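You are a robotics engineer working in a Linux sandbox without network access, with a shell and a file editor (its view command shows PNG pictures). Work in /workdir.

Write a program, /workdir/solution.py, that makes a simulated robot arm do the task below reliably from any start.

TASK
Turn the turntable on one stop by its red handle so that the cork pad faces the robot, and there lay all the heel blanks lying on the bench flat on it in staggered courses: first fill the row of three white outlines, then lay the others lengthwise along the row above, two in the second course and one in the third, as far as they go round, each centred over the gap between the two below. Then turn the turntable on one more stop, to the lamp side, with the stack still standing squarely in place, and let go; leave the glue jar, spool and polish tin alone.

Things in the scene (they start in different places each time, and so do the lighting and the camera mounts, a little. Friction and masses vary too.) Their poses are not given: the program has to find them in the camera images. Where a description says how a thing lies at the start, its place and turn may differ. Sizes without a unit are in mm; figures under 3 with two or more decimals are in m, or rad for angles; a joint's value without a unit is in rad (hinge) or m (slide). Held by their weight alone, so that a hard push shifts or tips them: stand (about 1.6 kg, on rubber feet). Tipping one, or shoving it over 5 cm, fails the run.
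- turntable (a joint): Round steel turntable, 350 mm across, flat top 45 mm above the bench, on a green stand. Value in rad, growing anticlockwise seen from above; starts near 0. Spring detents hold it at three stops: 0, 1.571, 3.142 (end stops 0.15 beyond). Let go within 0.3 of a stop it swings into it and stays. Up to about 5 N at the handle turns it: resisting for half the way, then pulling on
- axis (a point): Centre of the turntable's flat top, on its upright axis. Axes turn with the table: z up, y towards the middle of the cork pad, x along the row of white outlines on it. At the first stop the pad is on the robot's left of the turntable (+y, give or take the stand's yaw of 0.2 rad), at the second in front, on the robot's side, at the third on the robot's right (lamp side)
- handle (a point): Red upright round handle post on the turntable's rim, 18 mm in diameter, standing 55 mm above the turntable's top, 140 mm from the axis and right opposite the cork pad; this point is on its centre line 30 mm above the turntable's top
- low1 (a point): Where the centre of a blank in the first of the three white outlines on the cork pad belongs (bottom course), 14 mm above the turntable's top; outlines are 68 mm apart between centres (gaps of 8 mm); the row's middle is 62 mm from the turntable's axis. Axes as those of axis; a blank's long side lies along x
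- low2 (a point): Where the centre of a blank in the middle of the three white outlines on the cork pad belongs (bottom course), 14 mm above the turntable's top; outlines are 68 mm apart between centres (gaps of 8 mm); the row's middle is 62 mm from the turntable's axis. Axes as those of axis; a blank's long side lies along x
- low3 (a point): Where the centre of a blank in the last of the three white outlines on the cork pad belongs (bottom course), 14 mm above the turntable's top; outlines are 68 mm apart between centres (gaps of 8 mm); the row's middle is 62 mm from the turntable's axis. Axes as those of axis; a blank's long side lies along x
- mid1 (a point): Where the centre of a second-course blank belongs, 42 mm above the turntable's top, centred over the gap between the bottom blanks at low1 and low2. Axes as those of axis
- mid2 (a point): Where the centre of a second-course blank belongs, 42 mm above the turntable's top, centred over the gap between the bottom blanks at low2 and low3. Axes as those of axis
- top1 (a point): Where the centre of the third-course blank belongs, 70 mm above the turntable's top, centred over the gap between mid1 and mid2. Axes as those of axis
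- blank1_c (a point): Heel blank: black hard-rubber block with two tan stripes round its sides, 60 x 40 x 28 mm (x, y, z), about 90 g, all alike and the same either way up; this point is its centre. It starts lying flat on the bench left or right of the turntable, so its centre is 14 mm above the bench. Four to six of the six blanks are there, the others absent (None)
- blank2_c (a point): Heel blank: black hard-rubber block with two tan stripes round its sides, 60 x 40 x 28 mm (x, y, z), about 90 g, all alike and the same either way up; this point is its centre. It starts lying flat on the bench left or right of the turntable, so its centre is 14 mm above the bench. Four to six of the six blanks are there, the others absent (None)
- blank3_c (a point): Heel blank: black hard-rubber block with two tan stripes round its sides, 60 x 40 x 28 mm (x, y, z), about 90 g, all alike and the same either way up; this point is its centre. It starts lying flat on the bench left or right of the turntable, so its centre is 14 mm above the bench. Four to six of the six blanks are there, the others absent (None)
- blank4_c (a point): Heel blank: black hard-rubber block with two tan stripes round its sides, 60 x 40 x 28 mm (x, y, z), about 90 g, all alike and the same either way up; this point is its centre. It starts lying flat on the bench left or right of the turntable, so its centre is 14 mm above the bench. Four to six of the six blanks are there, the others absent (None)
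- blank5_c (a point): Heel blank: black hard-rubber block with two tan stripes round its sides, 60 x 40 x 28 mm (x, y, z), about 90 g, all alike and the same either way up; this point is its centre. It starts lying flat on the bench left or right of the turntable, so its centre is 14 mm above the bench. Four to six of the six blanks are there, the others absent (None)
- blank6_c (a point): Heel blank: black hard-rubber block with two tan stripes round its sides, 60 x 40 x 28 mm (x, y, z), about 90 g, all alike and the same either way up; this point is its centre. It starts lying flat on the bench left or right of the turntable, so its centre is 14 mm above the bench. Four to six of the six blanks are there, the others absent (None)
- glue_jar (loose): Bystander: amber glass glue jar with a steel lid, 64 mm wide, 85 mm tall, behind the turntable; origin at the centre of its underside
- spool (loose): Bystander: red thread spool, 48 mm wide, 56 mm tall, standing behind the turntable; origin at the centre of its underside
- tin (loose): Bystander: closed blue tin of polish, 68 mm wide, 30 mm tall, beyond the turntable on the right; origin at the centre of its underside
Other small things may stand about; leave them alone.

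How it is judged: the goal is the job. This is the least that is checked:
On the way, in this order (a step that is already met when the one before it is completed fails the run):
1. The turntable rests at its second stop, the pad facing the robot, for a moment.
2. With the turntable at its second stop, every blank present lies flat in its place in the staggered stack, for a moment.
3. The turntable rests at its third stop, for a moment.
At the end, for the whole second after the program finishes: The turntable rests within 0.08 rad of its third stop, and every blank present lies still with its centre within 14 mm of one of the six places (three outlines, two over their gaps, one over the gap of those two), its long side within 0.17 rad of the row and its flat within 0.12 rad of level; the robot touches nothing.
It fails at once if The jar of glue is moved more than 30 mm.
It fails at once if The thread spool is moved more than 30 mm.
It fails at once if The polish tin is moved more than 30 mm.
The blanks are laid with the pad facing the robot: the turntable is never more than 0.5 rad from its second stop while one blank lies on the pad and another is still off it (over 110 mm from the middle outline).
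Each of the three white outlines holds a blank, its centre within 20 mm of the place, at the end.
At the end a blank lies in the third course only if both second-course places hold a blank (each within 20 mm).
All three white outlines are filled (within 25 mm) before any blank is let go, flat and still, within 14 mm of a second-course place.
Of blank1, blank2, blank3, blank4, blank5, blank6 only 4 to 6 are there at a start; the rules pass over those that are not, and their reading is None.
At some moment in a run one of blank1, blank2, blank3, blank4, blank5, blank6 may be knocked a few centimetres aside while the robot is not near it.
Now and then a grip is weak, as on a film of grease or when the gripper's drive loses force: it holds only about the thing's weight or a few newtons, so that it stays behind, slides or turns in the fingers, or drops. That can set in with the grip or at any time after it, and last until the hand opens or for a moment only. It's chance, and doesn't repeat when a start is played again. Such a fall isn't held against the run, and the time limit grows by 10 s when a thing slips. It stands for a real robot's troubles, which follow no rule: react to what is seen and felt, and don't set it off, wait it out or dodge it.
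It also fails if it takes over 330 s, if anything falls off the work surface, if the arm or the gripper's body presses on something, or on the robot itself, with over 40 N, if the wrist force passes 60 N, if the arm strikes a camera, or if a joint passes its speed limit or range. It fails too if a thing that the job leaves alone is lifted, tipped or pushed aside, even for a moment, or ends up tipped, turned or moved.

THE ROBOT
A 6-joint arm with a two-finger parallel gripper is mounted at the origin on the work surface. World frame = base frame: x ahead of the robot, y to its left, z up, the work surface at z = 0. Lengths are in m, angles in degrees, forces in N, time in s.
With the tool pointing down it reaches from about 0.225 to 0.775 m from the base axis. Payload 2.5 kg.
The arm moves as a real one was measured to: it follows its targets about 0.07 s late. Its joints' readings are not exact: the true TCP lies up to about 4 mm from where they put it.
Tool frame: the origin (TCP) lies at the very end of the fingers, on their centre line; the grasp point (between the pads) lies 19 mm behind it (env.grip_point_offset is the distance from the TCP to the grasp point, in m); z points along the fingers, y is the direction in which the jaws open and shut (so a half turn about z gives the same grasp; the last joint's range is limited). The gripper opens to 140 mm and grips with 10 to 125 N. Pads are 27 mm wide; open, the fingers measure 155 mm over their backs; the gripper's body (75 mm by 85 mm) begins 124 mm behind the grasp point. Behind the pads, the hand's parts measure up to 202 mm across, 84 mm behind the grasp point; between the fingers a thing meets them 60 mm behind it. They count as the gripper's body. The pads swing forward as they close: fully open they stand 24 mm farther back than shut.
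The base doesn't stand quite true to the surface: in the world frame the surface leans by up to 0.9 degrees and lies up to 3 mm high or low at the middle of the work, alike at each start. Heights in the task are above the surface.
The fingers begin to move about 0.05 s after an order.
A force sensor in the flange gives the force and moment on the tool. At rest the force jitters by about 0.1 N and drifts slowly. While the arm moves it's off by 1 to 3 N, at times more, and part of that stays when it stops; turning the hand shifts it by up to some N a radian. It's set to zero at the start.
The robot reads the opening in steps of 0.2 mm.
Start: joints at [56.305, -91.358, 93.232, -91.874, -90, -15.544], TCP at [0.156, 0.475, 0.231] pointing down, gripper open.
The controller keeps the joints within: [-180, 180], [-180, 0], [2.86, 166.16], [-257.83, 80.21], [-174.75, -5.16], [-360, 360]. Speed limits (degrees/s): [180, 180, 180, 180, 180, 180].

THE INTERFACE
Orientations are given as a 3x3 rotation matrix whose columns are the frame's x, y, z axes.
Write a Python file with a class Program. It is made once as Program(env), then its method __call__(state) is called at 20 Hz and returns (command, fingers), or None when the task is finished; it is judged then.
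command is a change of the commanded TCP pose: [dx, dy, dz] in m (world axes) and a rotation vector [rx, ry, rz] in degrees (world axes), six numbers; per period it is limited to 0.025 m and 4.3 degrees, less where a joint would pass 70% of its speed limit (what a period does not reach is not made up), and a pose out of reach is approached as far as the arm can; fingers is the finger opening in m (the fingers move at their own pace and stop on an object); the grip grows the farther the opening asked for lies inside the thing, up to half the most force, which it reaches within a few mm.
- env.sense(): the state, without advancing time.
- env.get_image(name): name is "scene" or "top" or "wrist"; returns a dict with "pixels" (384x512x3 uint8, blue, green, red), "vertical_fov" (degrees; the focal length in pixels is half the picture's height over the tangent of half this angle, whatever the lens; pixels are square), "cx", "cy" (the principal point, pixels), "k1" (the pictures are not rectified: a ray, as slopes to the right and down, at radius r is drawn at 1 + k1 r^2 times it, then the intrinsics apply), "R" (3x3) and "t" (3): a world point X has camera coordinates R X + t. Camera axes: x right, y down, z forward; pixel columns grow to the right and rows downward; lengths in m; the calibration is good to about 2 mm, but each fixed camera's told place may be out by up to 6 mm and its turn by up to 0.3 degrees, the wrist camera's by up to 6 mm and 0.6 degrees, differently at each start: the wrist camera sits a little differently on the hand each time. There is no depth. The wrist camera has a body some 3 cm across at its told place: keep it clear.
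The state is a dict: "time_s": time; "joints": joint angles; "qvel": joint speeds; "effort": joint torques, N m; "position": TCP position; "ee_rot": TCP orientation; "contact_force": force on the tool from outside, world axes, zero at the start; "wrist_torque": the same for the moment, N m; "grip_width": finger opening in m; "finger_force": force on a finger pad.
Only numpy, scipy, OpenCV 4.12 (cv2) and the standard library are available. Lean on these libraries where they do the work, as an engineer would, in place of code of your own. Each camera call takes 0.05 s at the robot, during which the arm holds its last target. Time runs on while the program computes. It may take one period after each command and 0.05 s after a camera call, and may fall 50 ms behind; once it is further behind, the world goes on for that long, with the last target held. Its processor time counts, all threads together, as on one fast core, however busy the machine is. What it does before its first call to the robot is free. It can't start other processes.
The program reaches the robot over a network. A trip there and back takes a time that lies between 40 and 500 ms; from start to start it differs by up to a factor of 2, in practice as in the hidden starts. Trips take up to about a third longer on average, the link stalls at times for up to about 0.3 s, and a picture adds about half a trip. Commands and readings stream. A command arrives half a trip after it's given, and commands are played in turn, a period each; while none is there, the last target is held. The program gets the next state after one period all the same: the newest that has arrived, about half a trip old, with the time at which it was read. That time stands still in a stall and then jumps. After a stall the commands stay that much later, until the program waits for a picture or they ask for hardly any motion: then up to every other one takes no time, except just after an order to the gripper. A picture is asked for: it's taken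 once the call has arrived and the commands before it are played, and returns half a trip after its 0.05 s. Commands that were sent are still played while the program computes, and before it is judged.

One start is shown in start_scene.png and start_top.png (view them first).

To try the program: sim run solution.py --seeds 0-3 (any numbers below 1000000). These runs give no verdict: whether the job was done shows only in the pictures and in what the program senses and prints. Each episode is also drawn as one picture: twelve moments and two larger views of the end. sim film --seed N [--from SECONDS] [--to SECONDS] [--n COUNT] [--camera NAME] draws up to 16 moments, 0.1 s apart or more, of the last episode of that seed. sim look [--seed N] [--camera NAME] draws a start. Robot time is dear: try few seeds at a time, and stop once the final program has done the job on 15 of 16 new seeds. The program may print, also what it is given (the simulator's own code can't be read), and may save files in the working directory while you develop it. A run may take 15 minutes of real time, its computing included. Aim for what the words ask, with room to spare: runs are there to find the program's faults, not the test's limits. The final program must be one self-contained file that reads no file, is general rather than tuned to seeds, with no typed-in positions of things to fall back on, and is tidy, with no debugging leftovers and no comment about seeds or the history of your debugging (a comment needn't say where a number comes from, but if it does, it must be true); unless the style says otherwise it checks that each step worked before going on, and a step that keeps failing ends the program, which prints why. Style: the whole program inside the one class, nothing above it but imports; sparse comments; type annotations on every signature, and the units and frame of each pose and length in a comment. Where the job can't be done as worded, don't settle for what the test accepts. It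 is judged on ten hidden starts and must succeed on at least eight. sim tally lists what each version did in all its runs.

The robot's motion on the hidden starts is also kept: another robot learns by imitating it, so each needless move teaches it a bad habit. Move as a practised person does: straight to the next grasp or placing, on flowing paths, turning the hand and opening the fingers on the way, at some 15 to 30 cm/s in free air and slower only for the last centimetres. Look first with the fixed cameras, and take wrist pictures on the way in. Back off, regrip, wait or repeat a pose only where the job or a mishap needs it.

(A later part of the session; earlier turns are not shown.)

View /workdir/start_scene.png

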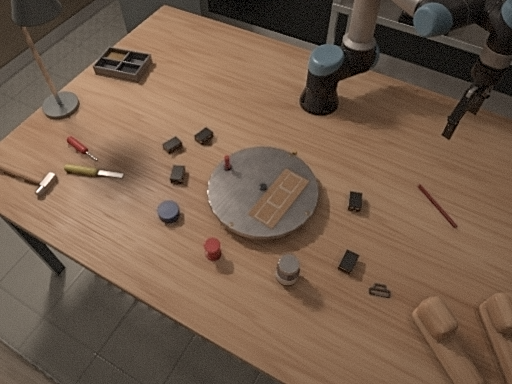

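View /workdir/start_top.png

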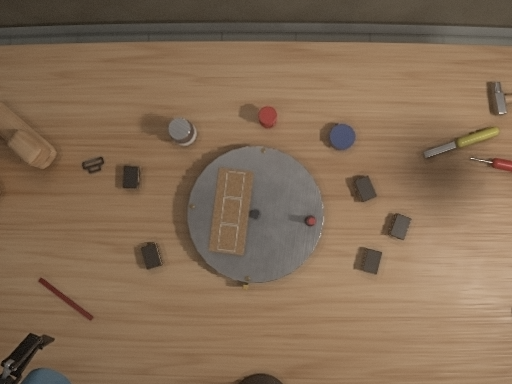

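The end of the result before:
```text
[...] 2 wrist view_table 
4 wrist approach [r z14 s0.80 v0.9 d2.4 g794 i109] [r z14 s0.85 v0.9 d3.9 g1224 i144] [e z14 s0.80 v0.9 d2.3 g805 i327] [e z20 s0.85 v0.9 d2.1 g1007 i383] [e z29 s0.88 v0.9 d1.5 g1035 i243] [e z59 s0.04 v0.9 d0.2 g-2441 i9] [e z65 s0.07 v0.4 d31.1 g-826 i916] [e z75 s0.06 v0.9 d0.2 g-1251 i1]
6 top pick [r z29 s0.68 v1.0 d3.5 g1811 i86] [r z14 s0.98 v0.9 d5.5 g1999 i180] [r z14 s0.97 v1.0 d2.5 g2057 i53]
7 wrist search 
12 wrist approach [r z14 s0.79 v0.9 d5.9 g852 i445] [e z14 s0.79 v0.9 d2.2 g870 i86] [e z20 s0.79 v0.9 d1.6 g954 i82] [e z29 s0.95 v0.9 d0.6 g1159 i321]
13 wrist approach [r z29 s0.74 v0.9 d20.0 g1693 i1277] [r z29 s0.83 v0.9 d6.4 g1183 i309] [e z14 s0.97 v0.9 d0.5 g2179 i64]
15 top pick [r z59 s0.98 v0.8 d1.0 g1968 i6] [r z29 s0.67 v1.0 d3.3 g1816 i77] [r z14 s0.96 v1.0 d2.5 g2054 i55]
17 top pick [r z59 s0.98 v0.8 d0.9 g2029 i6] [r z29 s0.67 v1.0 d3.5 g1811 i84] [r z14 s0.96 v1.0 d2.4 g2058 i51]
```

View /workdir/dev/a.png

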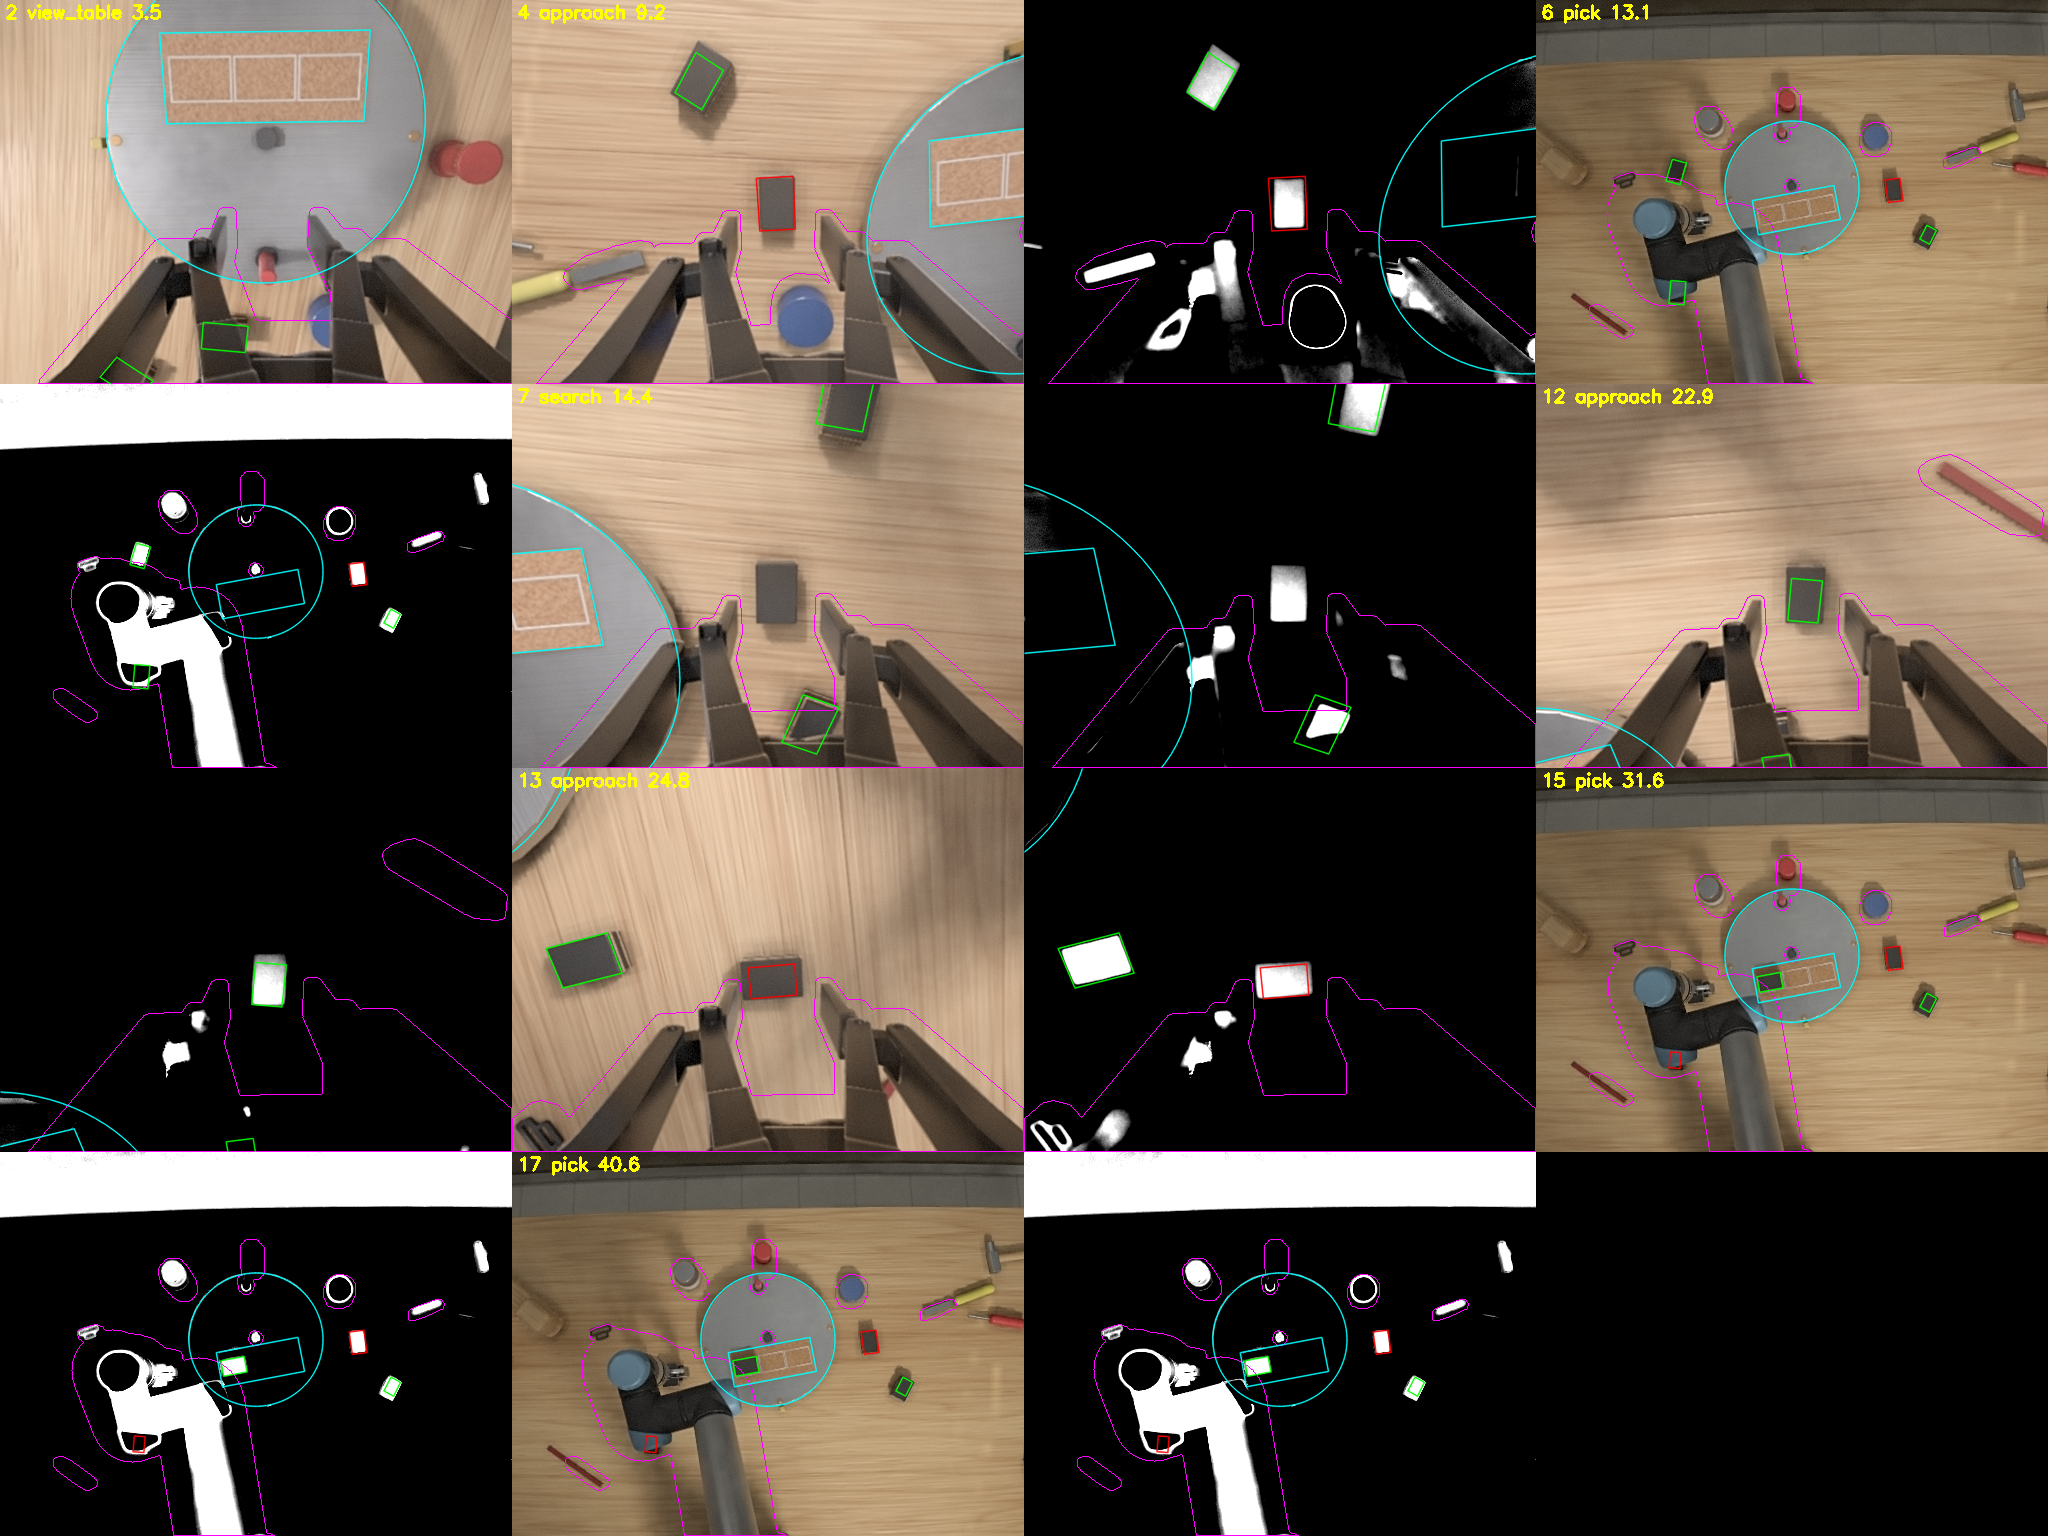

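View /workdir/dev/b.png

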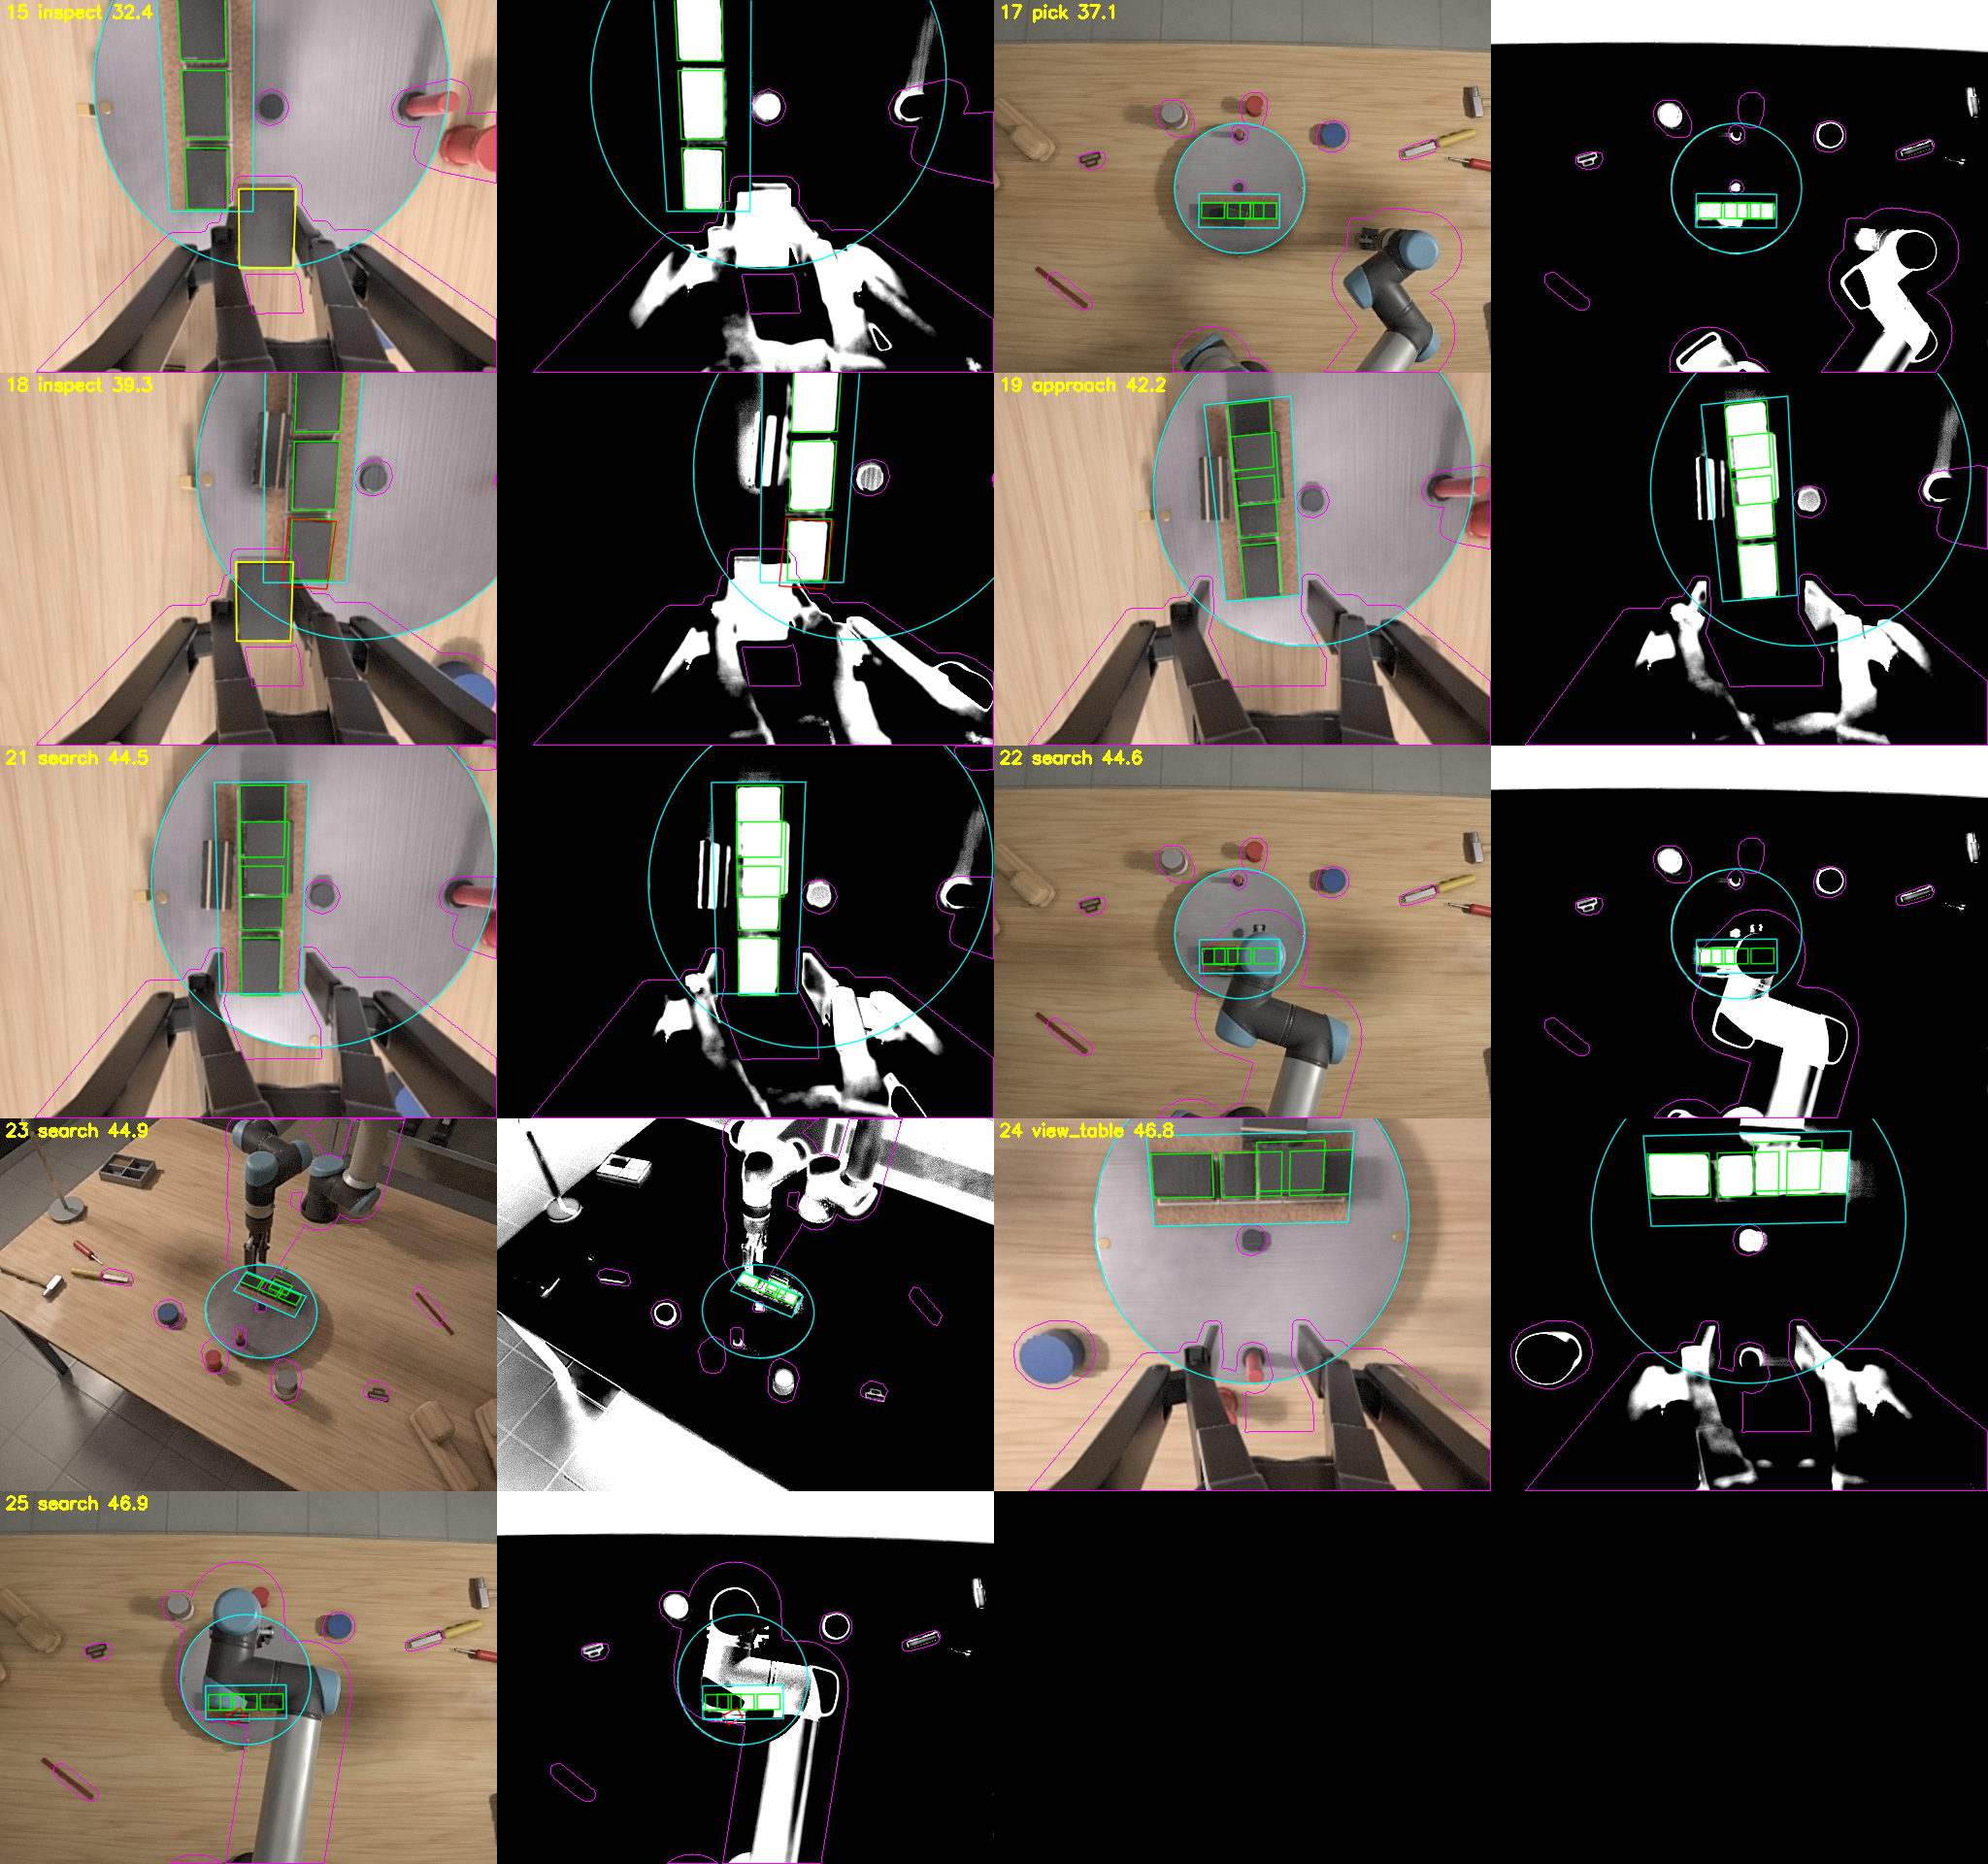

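```bash
cd /workdir; PYTHONPATH=dev python3 - <<'E'
from ed import edit
edit([
("    RESTS = ((0.0, 0.0), (0.0, np.pi / 2), (np.pi / 2, 0.0))  # pitch, roll: flat, on its side, on its end\n",
'''    # Pitch, roll and how readily it is believed: flat, on its side, on its end, leaning either way.
    RESTS = ((0.0, 0.0, 1.0), (0.0, np.pi / 2, 0.95), (np.pi / 2, 0.0, 0.9), (0.0, 0.75, 0.85), (0.0, -0.75, 0.85))
'''),
("0.28, 0.16, 0.08, 0.012","0.28, 0.16, 0.08, 0.007"),
("        self.count = 0\n","        self.count = 0\n        self.recent: list[Record] = []  # marked pictures taken since the last touch\n"),
(("        above = np.r_[grip[:2], max(self.corners(blank.pose)","            print(\"The fingers met"),'''        if not (yield from self.move(self.way_down(plan), self.bump_guard())):
'''),
(("        self.refresh([self.observe(\"top\")], self.count - 1)","        if self.empty_handed():\n            print(\"The fingers closed"),'''        self.refresh(self.observe("top"), self.count - 1)
        yield from self.wait(0.6, self.shut)
        as_planned = abs(self.state["grip_width"] - plan.width) < 0.002 and not self.empty_handed()
        if not as_planned:
            self.opening = self.SIZE[2] - 2 * self.SQUEEZE
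            yield from self.wait(0.6)
            if not self.empty_handed():
                # The pads give about 1 mm for 20 N.
                self.opening = self.state["grip_width"] + self.state["finger_force"] / 20e3 - self.SQUEEZE
                yield from self.wait(0.3)
'''),
("        if sure and plan.slot is not None and","        if as_planned and plan.slot is not None and"),
('''slot=plan.slot if sure else None)
''','''slot=plan.slot if as_planned else None)

    def way_down(self, plan: Record) -> list[tuple[np.ndarray, float]]:
        """The route to a grip; in a tight or doubtful one the fingertips creep past the edges they might hit."""
        def at(z: float) -> np.ndarray:
            return np.r_[plan.grip[:2], max(z, plan.grip[2]), plan.grip[3:]]

        top, points = self.corners(plan.blank.pose)[:, 2].max(), self.obstacles()
        points = points[np.linalg.norm(points[:, :2] - plan.grip[:2], axis=1) < plan.opening / 2 + 0.025]
        route = [(at(points[:, 2].max(initial=max(top, self.TABLE_TOP)) + 0.012), self.FAST)]
        if plan.blank.sure and plan.margin >= self.ROOMY:
            return route + [(plan.grip, self.NEAR)]
        edges = np.r_[top, points[:, 2] if plan.margin < self.ROOMY else []]
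        for edge in np.unique(np.round(edges / 0.003))[::-1] * 0.003 - self.tip_setback(plan.opening):
            if edge + 0.004 < route[-1][0][2]:
                route.append((at(edge + 0.004), self.SLOW))
            route.append((at(edge - 0.004), self.CREEP))
        return route + [(plan.grip, self.SLOW / 2)]
'''),
("self.wait(1.5, self.shut_to(0.022))","self.wait(1.0, self.shut)"),
(("    def shut_to(","    def bump_guard"),'''    def shut(self) -> bool:
        return self.state["finger_force"] > 3.0 or self.empty_handed()

    @staticmethod
    def tip_setback(opening: float) -> float:
        """How far behind the TCP the fingertips stand at an opening."""
        return 0.024 * (max(opening, 0.0) / 0.14) ** 2.4

'''),
("tip = -0.024 * (half / 0.07) ** 2.4 ","tip = -self.tip_setback(2 * half) "),
("self.refresh([sight.view], self.count)","self.refresh(sight.view, self.count)"),
('self.refresh([self.observe("wrist")], self.count)','self.refresh(self.observe("wrist"), self.count)'),
("self.refresh([view], self.count - 1)","self.refresh(view, self.count - 1)"),
("abs(seen[0, 3]) < 0.015","abs(seen[0, 3] - held.pose[0, 3]) < 0.012"),
('''        self.opening = opening
        yield from self.wait(0.2)
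''','''        self.opening, self.recent = opening, []
        yield from self.wait(0.2)
'''),
(("        yield from self.wait(0.25)\n        self.refresh([","    # ---------------------------------------------------------------- planning"),'''        yield from self.wait(0.25)
        self.recent = []
        for name in ("wrist", "top", "scene"):
            self.refresh(self.observe(name), self.count)
            if len(self.blanks) == self.count:
                return
        across = self.table[2] + np.pi / 2
        # xy, yaw, z: both sides of the stack, then clear of the top camera's view on either side of the bench
        for xy, yaw, z in ((self.on_table([0.07, self.ROW + 0.07, 0.0])[:2], across, 0.17),
                           (self.on_table([0.07, self.ROW - 0.08, 0.0])[:2], across, 0.17),
                           (np.array([0.33, -0.38]), np.pi, 0.2), (np.array([0.33, 0.38]), np.pi, 0.2)):
            yield from self.travel(xy, self.nearest_yaw(yaw), self.opening, z)
            for name in ("wrist", "top"):
                self.refresh(self.observe(name), self.count)
                if len(self.blanks) == self.count:
                    return

'''),
(("        plans = [plan for blank in self.blanks if blank not in laid","    def plans_for"),'''        loose = [blank for blank in self.blanks if blank not in laid]
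        plans = [plan for blank in loose for plan in self.plans_for(blank)]
        if not any(plan.margin > 0.0015 or not plan.blank.close_up for plan in plans):
            # A stray blank is wedged against the stack: its neighbour has to come out.
            plans = [plan for blank in laid for plan in self.plans_for(blank) if plan.margin > 0.0015]
            for plan in plans:
                plan.slot = None
                plan.cost = min(np.linalg.norm(plan.grip[:3] - b.pose[:3, 3]) for b in loose) - plan.margin
            plans = [plan for plan in plans if plan.cost < 0.12]
        if not plans:
            raise self.Stuck("there is no room for the fingers at any remaining blank")
        return plans[int(np.argmin([plan.cost for plan in plans]))]

'''),
("        return plan if plan.blank.close_up and np.hypot(*offset[:2]) < 0.05 and abs(offset[3]) < 0.5 else None",
 "        within = np.hypot(*offset[:2]) < 0.05 and abs(offset[3]) < 0.5\n        return plan if within and plan.blank.close_up and plan.margin > 0.0015 else None"),
('''        upright = int(np.abs(blank.pose[2, :3]).argmax())
        for axis in {0, 1, 2} - {upright}:
''','''        flat = self.flat(blank.pose)
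        for axis in () if self.covered(blank) else np.flatnonzero(np.abs(blank.pose[2, :3]) < 0.3):
'''),
("if upright == 2 and blank.sure else []","if flat else []"),
("if axis == 0 and upright == 2:","if axis == 0 and flat:"),
(("        \"\"\"The grasp across an axis, opened","    def grip_posture"),'''        """The grasp across an axis that leaves most room round the fingers; off centre if need be."""
        middle, width = self.grip_posture(blank.pose, axis), self.SIZE[axis]
        near = points[np.abs(points[:, :2] - middle[:2]).max(1) < 0.12]
        best = Record(blank=blank, axis=axis, grip=middle, width=width, opening=width, margin=-1.0)
        for shift in (0.0, 0.004, -0.004, 0.008, -0.008):
            grip = middle + shift * np.r_[np.cos(middle[3]), np.sin(middle[3]), 0, 0, 0, 0]
            for gap in np.arange(0.011 if blank.sure else 0.015, max(best.margin, 0.0005), -0.001):
                margin = min(gap, self.clearance(grip, width + 2 * gap, near)) if gap > best.margin else 0.0
                if margin > best.margin:
                    best.grip, best.margin, best.opening = grip, margin, width + 2 * gap
            if best.margin >= self.ROOMY:
                break
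        return best

'''),
('''                face = self.top_face(blank.pose)
                clouds.append(face[0] + shares @ (face[1:3] - face[0]))
''','''                clouds += [face[0] + shares @ (face[1:3] - face[0]) for face in self.top(blank.pose).reshape(-1, 4, 3)]
'''),
(("    def top_face(","    def overlap"),'''    def top(self, pose: np.ndarray) -> np.ndarray:
        """The corners, four by four, of the faces of a blank that look upwards."""
        corners = self.corners(pose)
        return np.vstack([corners[self.CORNERS[:, k] * pose[2, k] > 0] for k in range(3) if abs(pose[2, k]) > 0.55])

    @staticmethod
    def flat(pose: np.ndarray) -> bool:
        return abs(pose[2, 2]) > 0.95

'''),
("            marks = 0.5 + (0.62 - tint - 0.25 * view.shade) / 0.25\n",'''            tint += 0.25 * view.shade
            # Haze on the lens tints the blanks, so the limit follows the greyest broad dark patch near by.
            greyest = cv2.erode(cv2.dilate(np.where(view.shade < 0.75, tint, 1), np.ones((11, 11))), np.ones((45, 45)))
            marks = 0.5 + (np.where(greyest < 0.85, np.clip(greyest + 0.27, 0.62, 0.95), 0.62) - tint) / 0.25
'''),
("        view.marks = np.clip(marks, 0, 1)\n",'''        view.marks = np.float32(np.clip(marks, 0, 1))
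        # On a striped face only the bands between the stripes are marked.
        bridge = np.ones((11, 11) if view.name == "wrist" else (3, 3))
        view.bridged = cv2.dilate(cv2.morphologyEx(view.marks, cv2.MORPH_CLOSE, bridge), np.ones((3, 3)))
'''),
(("        \"\"\"Lays a blank over the least","        top, body = (self.outside"),'''        """Lays a blank over the bounds expected at some pixels: least marks, least bridged marks, most marks."""
'''),
("        bounds = face + (1 - cover) * bounds + np.outer([0, sides], cover - face)\n",
 "        on_top = [1, 0, 1] if self.flat(pose) else [0, 1, 1]\n        bounds = np.outer(on_top, face) + np.outer([0, 0, sides], cover - face) + (1 - cover) * bounds\n"),
("np.zeros((2, len(pixels)))","np.zeros((3, len(pixels)))"),
('''marks=view.marks[window][known], bounds=bounds, size=size,
                      cell=stride * size)''','''marks=view.marks[window][known], bridged=view.bridged[window][known],
                      bounds=bounds, size=size, cell=stride * size)'''),
("            return (p.marks - np.clip(p.marks, *bounds)) * p.cell","            return np.maximum(np.array([bounds[0] - p.marks, bounds[1] - p.bridged, p.marks - bounds[2]]), 0).sum(0) * p.cell"),
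(("    def refresh(","    def blobs("),'''    def refresh(self, view: Record, wanted: int) -> None:
        """Checks the known blanks against a new picture, and looks for missing or displaced ones."""
        if view.name != "scene":
            self.recent = [view] + self.recent[:2]
        close_up, laid, gains, lost = view.name == "wrist", self.filled().values(), {}, []
        along = np.outer([-0.036, -0.018, 0.018, 0.036], np.r_[self.table_frame(self.table)[:3, 0], 0.0])
        for blank in sorted(self.blanks, key=self.depth) if view.name != "scene" else ():
            others = [b for b in self.blanks if b is not blank]
            fit = self.fit_blank([view], blank.pose, others, starts=along if close_up and blank.pose[2, 3] > 0.08 else ())
            moved = not self.alike(fit.pose, blank.pose) and fit.improvement > (450e-6 if close_up else 900e-6)
            blank.close_up, gains[blank] = close_up and fit.seen > 0.7, fit.gain
            measured = blank.close_up and blank not in laid
            if measured and not (blank.sure and fit.score > 0.88 and fit.gain > 1200e-6):
                wrong = True
            elif moved:
                wrong = fit.seen < 0.6 or fit.score < 0.88 or fit.gain < 1200e-6 or self.clashes(fit.pose, others)
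            else:
                wrong = fit.gain < -300e-6 or (fit.misfit > 450e-6 and fit.score < 0.6)
            if wrong:
                self.blanks.remove(blank)
                lost.append(fit.pose)
            elif moved or measured:
                blank.pose = fit.pose
        if lost and any(np.linalg.norm(b.pose[:3, 3] - pose[:3, 3]) < 0.1 for b in laid for pose in lost):
            self.recent = self.recent[:1] if any(b not in self.blanks for b in laid) else self.recent
        # A blank that nothing accounts for replaces the least evident one near it.
        for pixel in self.blobs(view, 1, 0.5) if len(self.blanks) == wanted and gains else ():
            fits = [fit for fit in self.explain([view], pixel) if fit.gain > 700e-6 and fit.score > 0.75]
            near = [b for b in self.blanks if fits and gains[b] < min(1000e-6, fits[0].gain) and not self.covered(b)
                    and np.linalg.norm(b.pose[:2, 3] - fits[0].pose[:2, 3]) < 0.12]
            if near:
                self.blanks.remove(min(near, key=gains.get))
                self.recent = [view]
        while len(self.blanks) < wanted and self.find_blank(view, lost):
            pass

    @staticmethod
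    def depth(blank: Blank) -> float:
        return -blank.pose[2, 3]

    def find_blank(self, view: Record, lost: Sequence[np.ndarray]) -> bool:
        """Adds the blank that best explains the recent pictures; on the stack little of it stands out."""
        views = self.recent if view.name != "scene" else [view]
        fits = [fit for pixel in self.blobs(view, 2, 0.3) for fit in self.explain(views, pixel)]
        if view.name == "wrist" and not any(fit.gain > 1200e-6 * len(views) for fit in fits):
            for pose in [self.slot_pose(slot) for slot in self.vacant()] + list(lost):
                fits += self.explain(views, self.project(view, self.top(pose).mean(0)))
        fits = [fit for fit in fits if fit.seen > 0.6 and fit.gain > (450e-6 if view.name == "wrist" else 900e-6)]
        if not fits:
            return False
        best = fits[int(np.argmax([fit.gain for fit in fits]))]
        alone = self.fit_blank([view], best.pose, self.blanks)
        close_up = view.name == "wrist" and alone.seen > 0.7
        pose = alone.pose if close_up and self.alike(alone.pose, best.pose) else best.pose
        self.blanks.append(self.Blank(pose, self.flat(pose) and alone.score > 0.9, close_up))
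        return True

'''),
("np.float32(view.marks * spare)[::2, ::2]","np.float32(view.bridged * spare)[::2, ::2]"),
("self.explain([view], view, pixel, self.RESTS[:1], [0.0])","self.explain([view], pixel, self.RESTS[:1], [0.0])"),
("    def explain(self, views: Sequence[Record], view: Record, pixel","    def explain(self, views: Sequence[Record], pixel"),
("to rest at a pixel, on supports","to rest at a pixel of the first view, on supports"),
("        for rest in rests:","        for *angles, belief in rests:"),
('Rotation.from_euler("YX", rest)','Rotation.from_euler("YX", angles)'),
("self.unproject(view, pixel, support + height)","self.unproject(views[0], pixel, support + height)"),
("fit.gain *= 0.95 if any(rest) else 1.0","fit.gain *= belief"),
("if fit.score > 0.45 and self.held_up","if fit.score > 0.55 and self.held_up"),
("if any(fit.score > 0.95 and fit.gain > 1500e-6 for fit in fits):","if any(fit.score > 0.93 and fit.gain > 1700e-6 * len(views) for fit in fits):"),
])
s=open('solution.py').read().replace("self.top_face(","self.top(")
s=s.replace('''        if lost and any(np.linalg.norm(b.pose[:3, 3] - pose[:3, 3]) < 0.1 for b in laid for pose in lost):
            self.recent = self.recent[:1] if any(b not in self.blanks for b in laid) else self.recent
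''','').replace('''                lost.append(fit.pose)
''','''                lost.append(fit.pose)
                self.recent = [view] if blank.sure else self.recent  # Older pictures may be from before a knock.
''')
open('solution.py','w').write(s)
for f in('dev/off0.py','dev/show.py'):
    s=open(f).read().replace('top_face(','top('); open(f,'w').write(s)
E
cat > dev/replay.py <<'E'
from off0 import *
# replay: python replay.py run "[idx]" : chain beliefs through the listed shots
shots=load(sys.argv[1]); o=[]
for chain in eval(sys.argv[2]):
  p=None
  for i in chain if isinstance(chain,tuple) else (chain,):
    s=shots[i]; q=restore(s,'before')
    if p is None: p=q
    else: p.env,p.state,p.posture=q.env,q.state,q.posture
    F=[]
    def spy(*a,**k):
        r=Program.fit_blank(p,*a,**k)
        if 'passes' not in k and r.seen>.15: F.append((sys._getframe(1).f_code.co_name[0],r))
        return r
    p.fit_blank=spy; t=time.process_time()
    if s['by']=='inspect':
        H=np.linalg.inv(p.hand(s['posture']))@s['fits'][0]['start']; vs=[]; ob=p.observe; p.observe=lambda *a:(vs.append(ob(*a)),vs[-1])[1]
        from types import SimpleNamespace as R
        p.inspect(R(pose=H)); v=vs[0]; del p.observe
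    else: v=p.observe(s['name']); p.refresh(v,p.count-(s['by']=='pick'))
    E=sorted([r for k,r in F if k=='e'],key=lambda r:-r.gain)[:5]
    fm=lambda k,r:'[%s z%d s%.2f v%.1f g%d i%d]'%(k,r.pose[2,3]*1e3,r.score,r.seen,r.gain*1e6,r.improvement*1e6)
    print(i,s['by'],'%.2fs'%(time.process_time()-t),*[fm(k,r) for k,r in F if k!='e'],*[fm('e',r) for r in E],'=>',len(p.blanks),list(p.filled()),[np.round(b.pose[:3,3]*1e3).astype(int).tolist() for b in p.blanks if b not in p.filled().values()])
    o+=[draw(p,v,s['shot']['pixels'],1),draw(p,v,cv2.cvtColor(np.uint8(v.marks*255),cv2.COLOR_GRAY2BGR),1)]; cv2.putText(o[-2],str(i),(5,18),0,.6,(0,255,255),2)
while len(o)%4: o.append(o[0]*0)
cv2.imwrite('dev/a.png',np.vstack([np.hstack(o[i:i+4]) for i in range(0,len(o),4)][:10]))
E
python3 dev/replay.py 8891 "[4,7,12,5]"; cp dev/a.png dev/b.png; python3 dev/replay.py 2568 "[17,18,19,(21,24),15]"; python3 -c "
import cv2,numpy as np; cv2.imwrite('dev/a.png',np.vstack([cv2.imread('dev/b.png'),cv2.imread('dev/a.png')]))"
```

View /workdir/dev/a.png

```text
4 approach 0.09s [r z14 s0.97 v0.9 g2251 i240] [r z14 s0.94 v0.9 g1804 i213] => 5 [] [[449, -355, 14], [319, 301, 14], [493, 254, 14], [637, 305, 14], [575, -273, 14]]
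7 search 0.12s [r z14 s0.98 v0.6 g1639 i460] [f z14 s0.94 v0.9 g1883 i1] [e z14 s0.94 v0.9 g1871 i44] => 5 [] [[319, 301, 14], [637, 305, 14], [576, -274, 14], [456, -351, 30], [498, 257, 14]]
12 approach 0.05s [r z14 s0.94 v0.9 g1841 i747] => 5 [2] [[325, 306, 14], [576, -274, 14], [456, -351, 30], [502, 263, 30]]
5 approach 0.10s [r z14 s0.98 v0.7 g1885 i522] [r z14 s0.95 v0.9 g1899 i591] => 5 [] [[319, 301, 14], [498, 258, 14], [637, 305, 14], [576, -274, 14], [456, -351, 30]]
17 pick 0.85s [r z87 s0.86 v1.0 g804 i485] [r z59 s0.83 v1.0 g2673 i112] [r z59 s0.81 v0.8 g1953 i603] [r z59 s0.97 v0.6 g1239 i40] [f z86 s0.95 v1.0 g1213 i0] [e z86 s0.95 v1.0 g1213 i1153] [e z64 s0.96 v1.0 g1192 i1524] [e z64 s0.96 v1.0 g1192 i904] [e z86 s0.94 v1.0 g1172 i1905] [e z92 s0.96 v1.0 g1148 i1473] => 4 [0, 1, 2] [[464, 43, 87]]
18 inspect 0.70s [i z136 s0.99 v0.8 g2028 i16] [i z138 s0.99 v0.8 g2026 i14] [r z87 s0.83 v0.8 g-155 i569] [r z59 s0.94 v0.7 g2189 i76] [r z59 s0.88 v0.9 g2588 i26] [r z59 s0.98 v0.8 g1943 i177] [f z68 s0.97 v1.0 g1577 i2] [e z68 s0.97 v1.0 g1353 i582] [e z68 s0.96 v0.9 g1328 i578] [e z68 s0.96 v1.0 g1304 i2188] [e z65 s0.92 v0.9 g1238 i533] [e z65 s0.92 v0.9 g1209 i1863] => 4 [0, 1, 2] [[443, 50, 69]]
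19 approach 1.62s [r z87 s0.85 v0.9 g-274 i412] [r z87 s0.97 v0.9 g633 i202] [r z59 s0.95 v0.4 g1194 i25] [r z59 s0.99 v0.5 g1277 i57] [r z59 s0.99 v0.9 g2317 i20] [f z65 s0.98 v0.9 g936 i0] [e z65 s0.98 v0.9 g896 i1839] [e z65 s0.98 v0.9 g891 i876] [e z68 s0.94 v0.7 g692 i2072] [e z68 s0.93 v0.7 g670 i2094] [e z92 s0.89 v0.9 g615 i674] => 5 [0, 1, 2, 4] [[444, 48, 65]]
21 search 1.99s [r z87 s0.98 v0.9 g676 i204] [r z59 s0.98 v0.4 g1171 i49] [r z59 s0.98 v0.5 g1178 i39] [r z59 s0.98 v0.9 g2372 i6] [f z65 s0.99 v0.9 g894 i0] [e z65 s0.99 v0.9 g862 i1731] [e z65 s0.98 v0.9 g838 i835] [e z68 s0.93 v0.7 g651 i1937] [e z75 s0.92 v0.9 g579 i23] [e z75 s0.90 v0.9 g575 i957] => 5 [0, 1, 2, 4] [[444, 47, 65]]
24 view_table 0.14s [r z87 s0.96 v0.9 g416 i144] [r z65 s0.98 v0.6 g884 i30] [r z59 s0.96 v0.4 g1199 i97] [r z59 s0.97 v0.5 g1387 i43] [r z59 s0.98 v0.9 g2527 i58] => 5 [0, 1, 2, 4] [[444, 47, 65]]
15 inspect 0.10s [i z135 s0.98 v0.8 g2066 i48] [i z137 s0.98 v0.8 g2058 i40] [r z59 s0.98 v0.7 g2101 i4] [r z59 s0.97 v0.9 g2565 i149] [r z59 s0.97 v0.9 g2163 i31] => 4 [0, 1, 2] [[414, -327, 14]]
```

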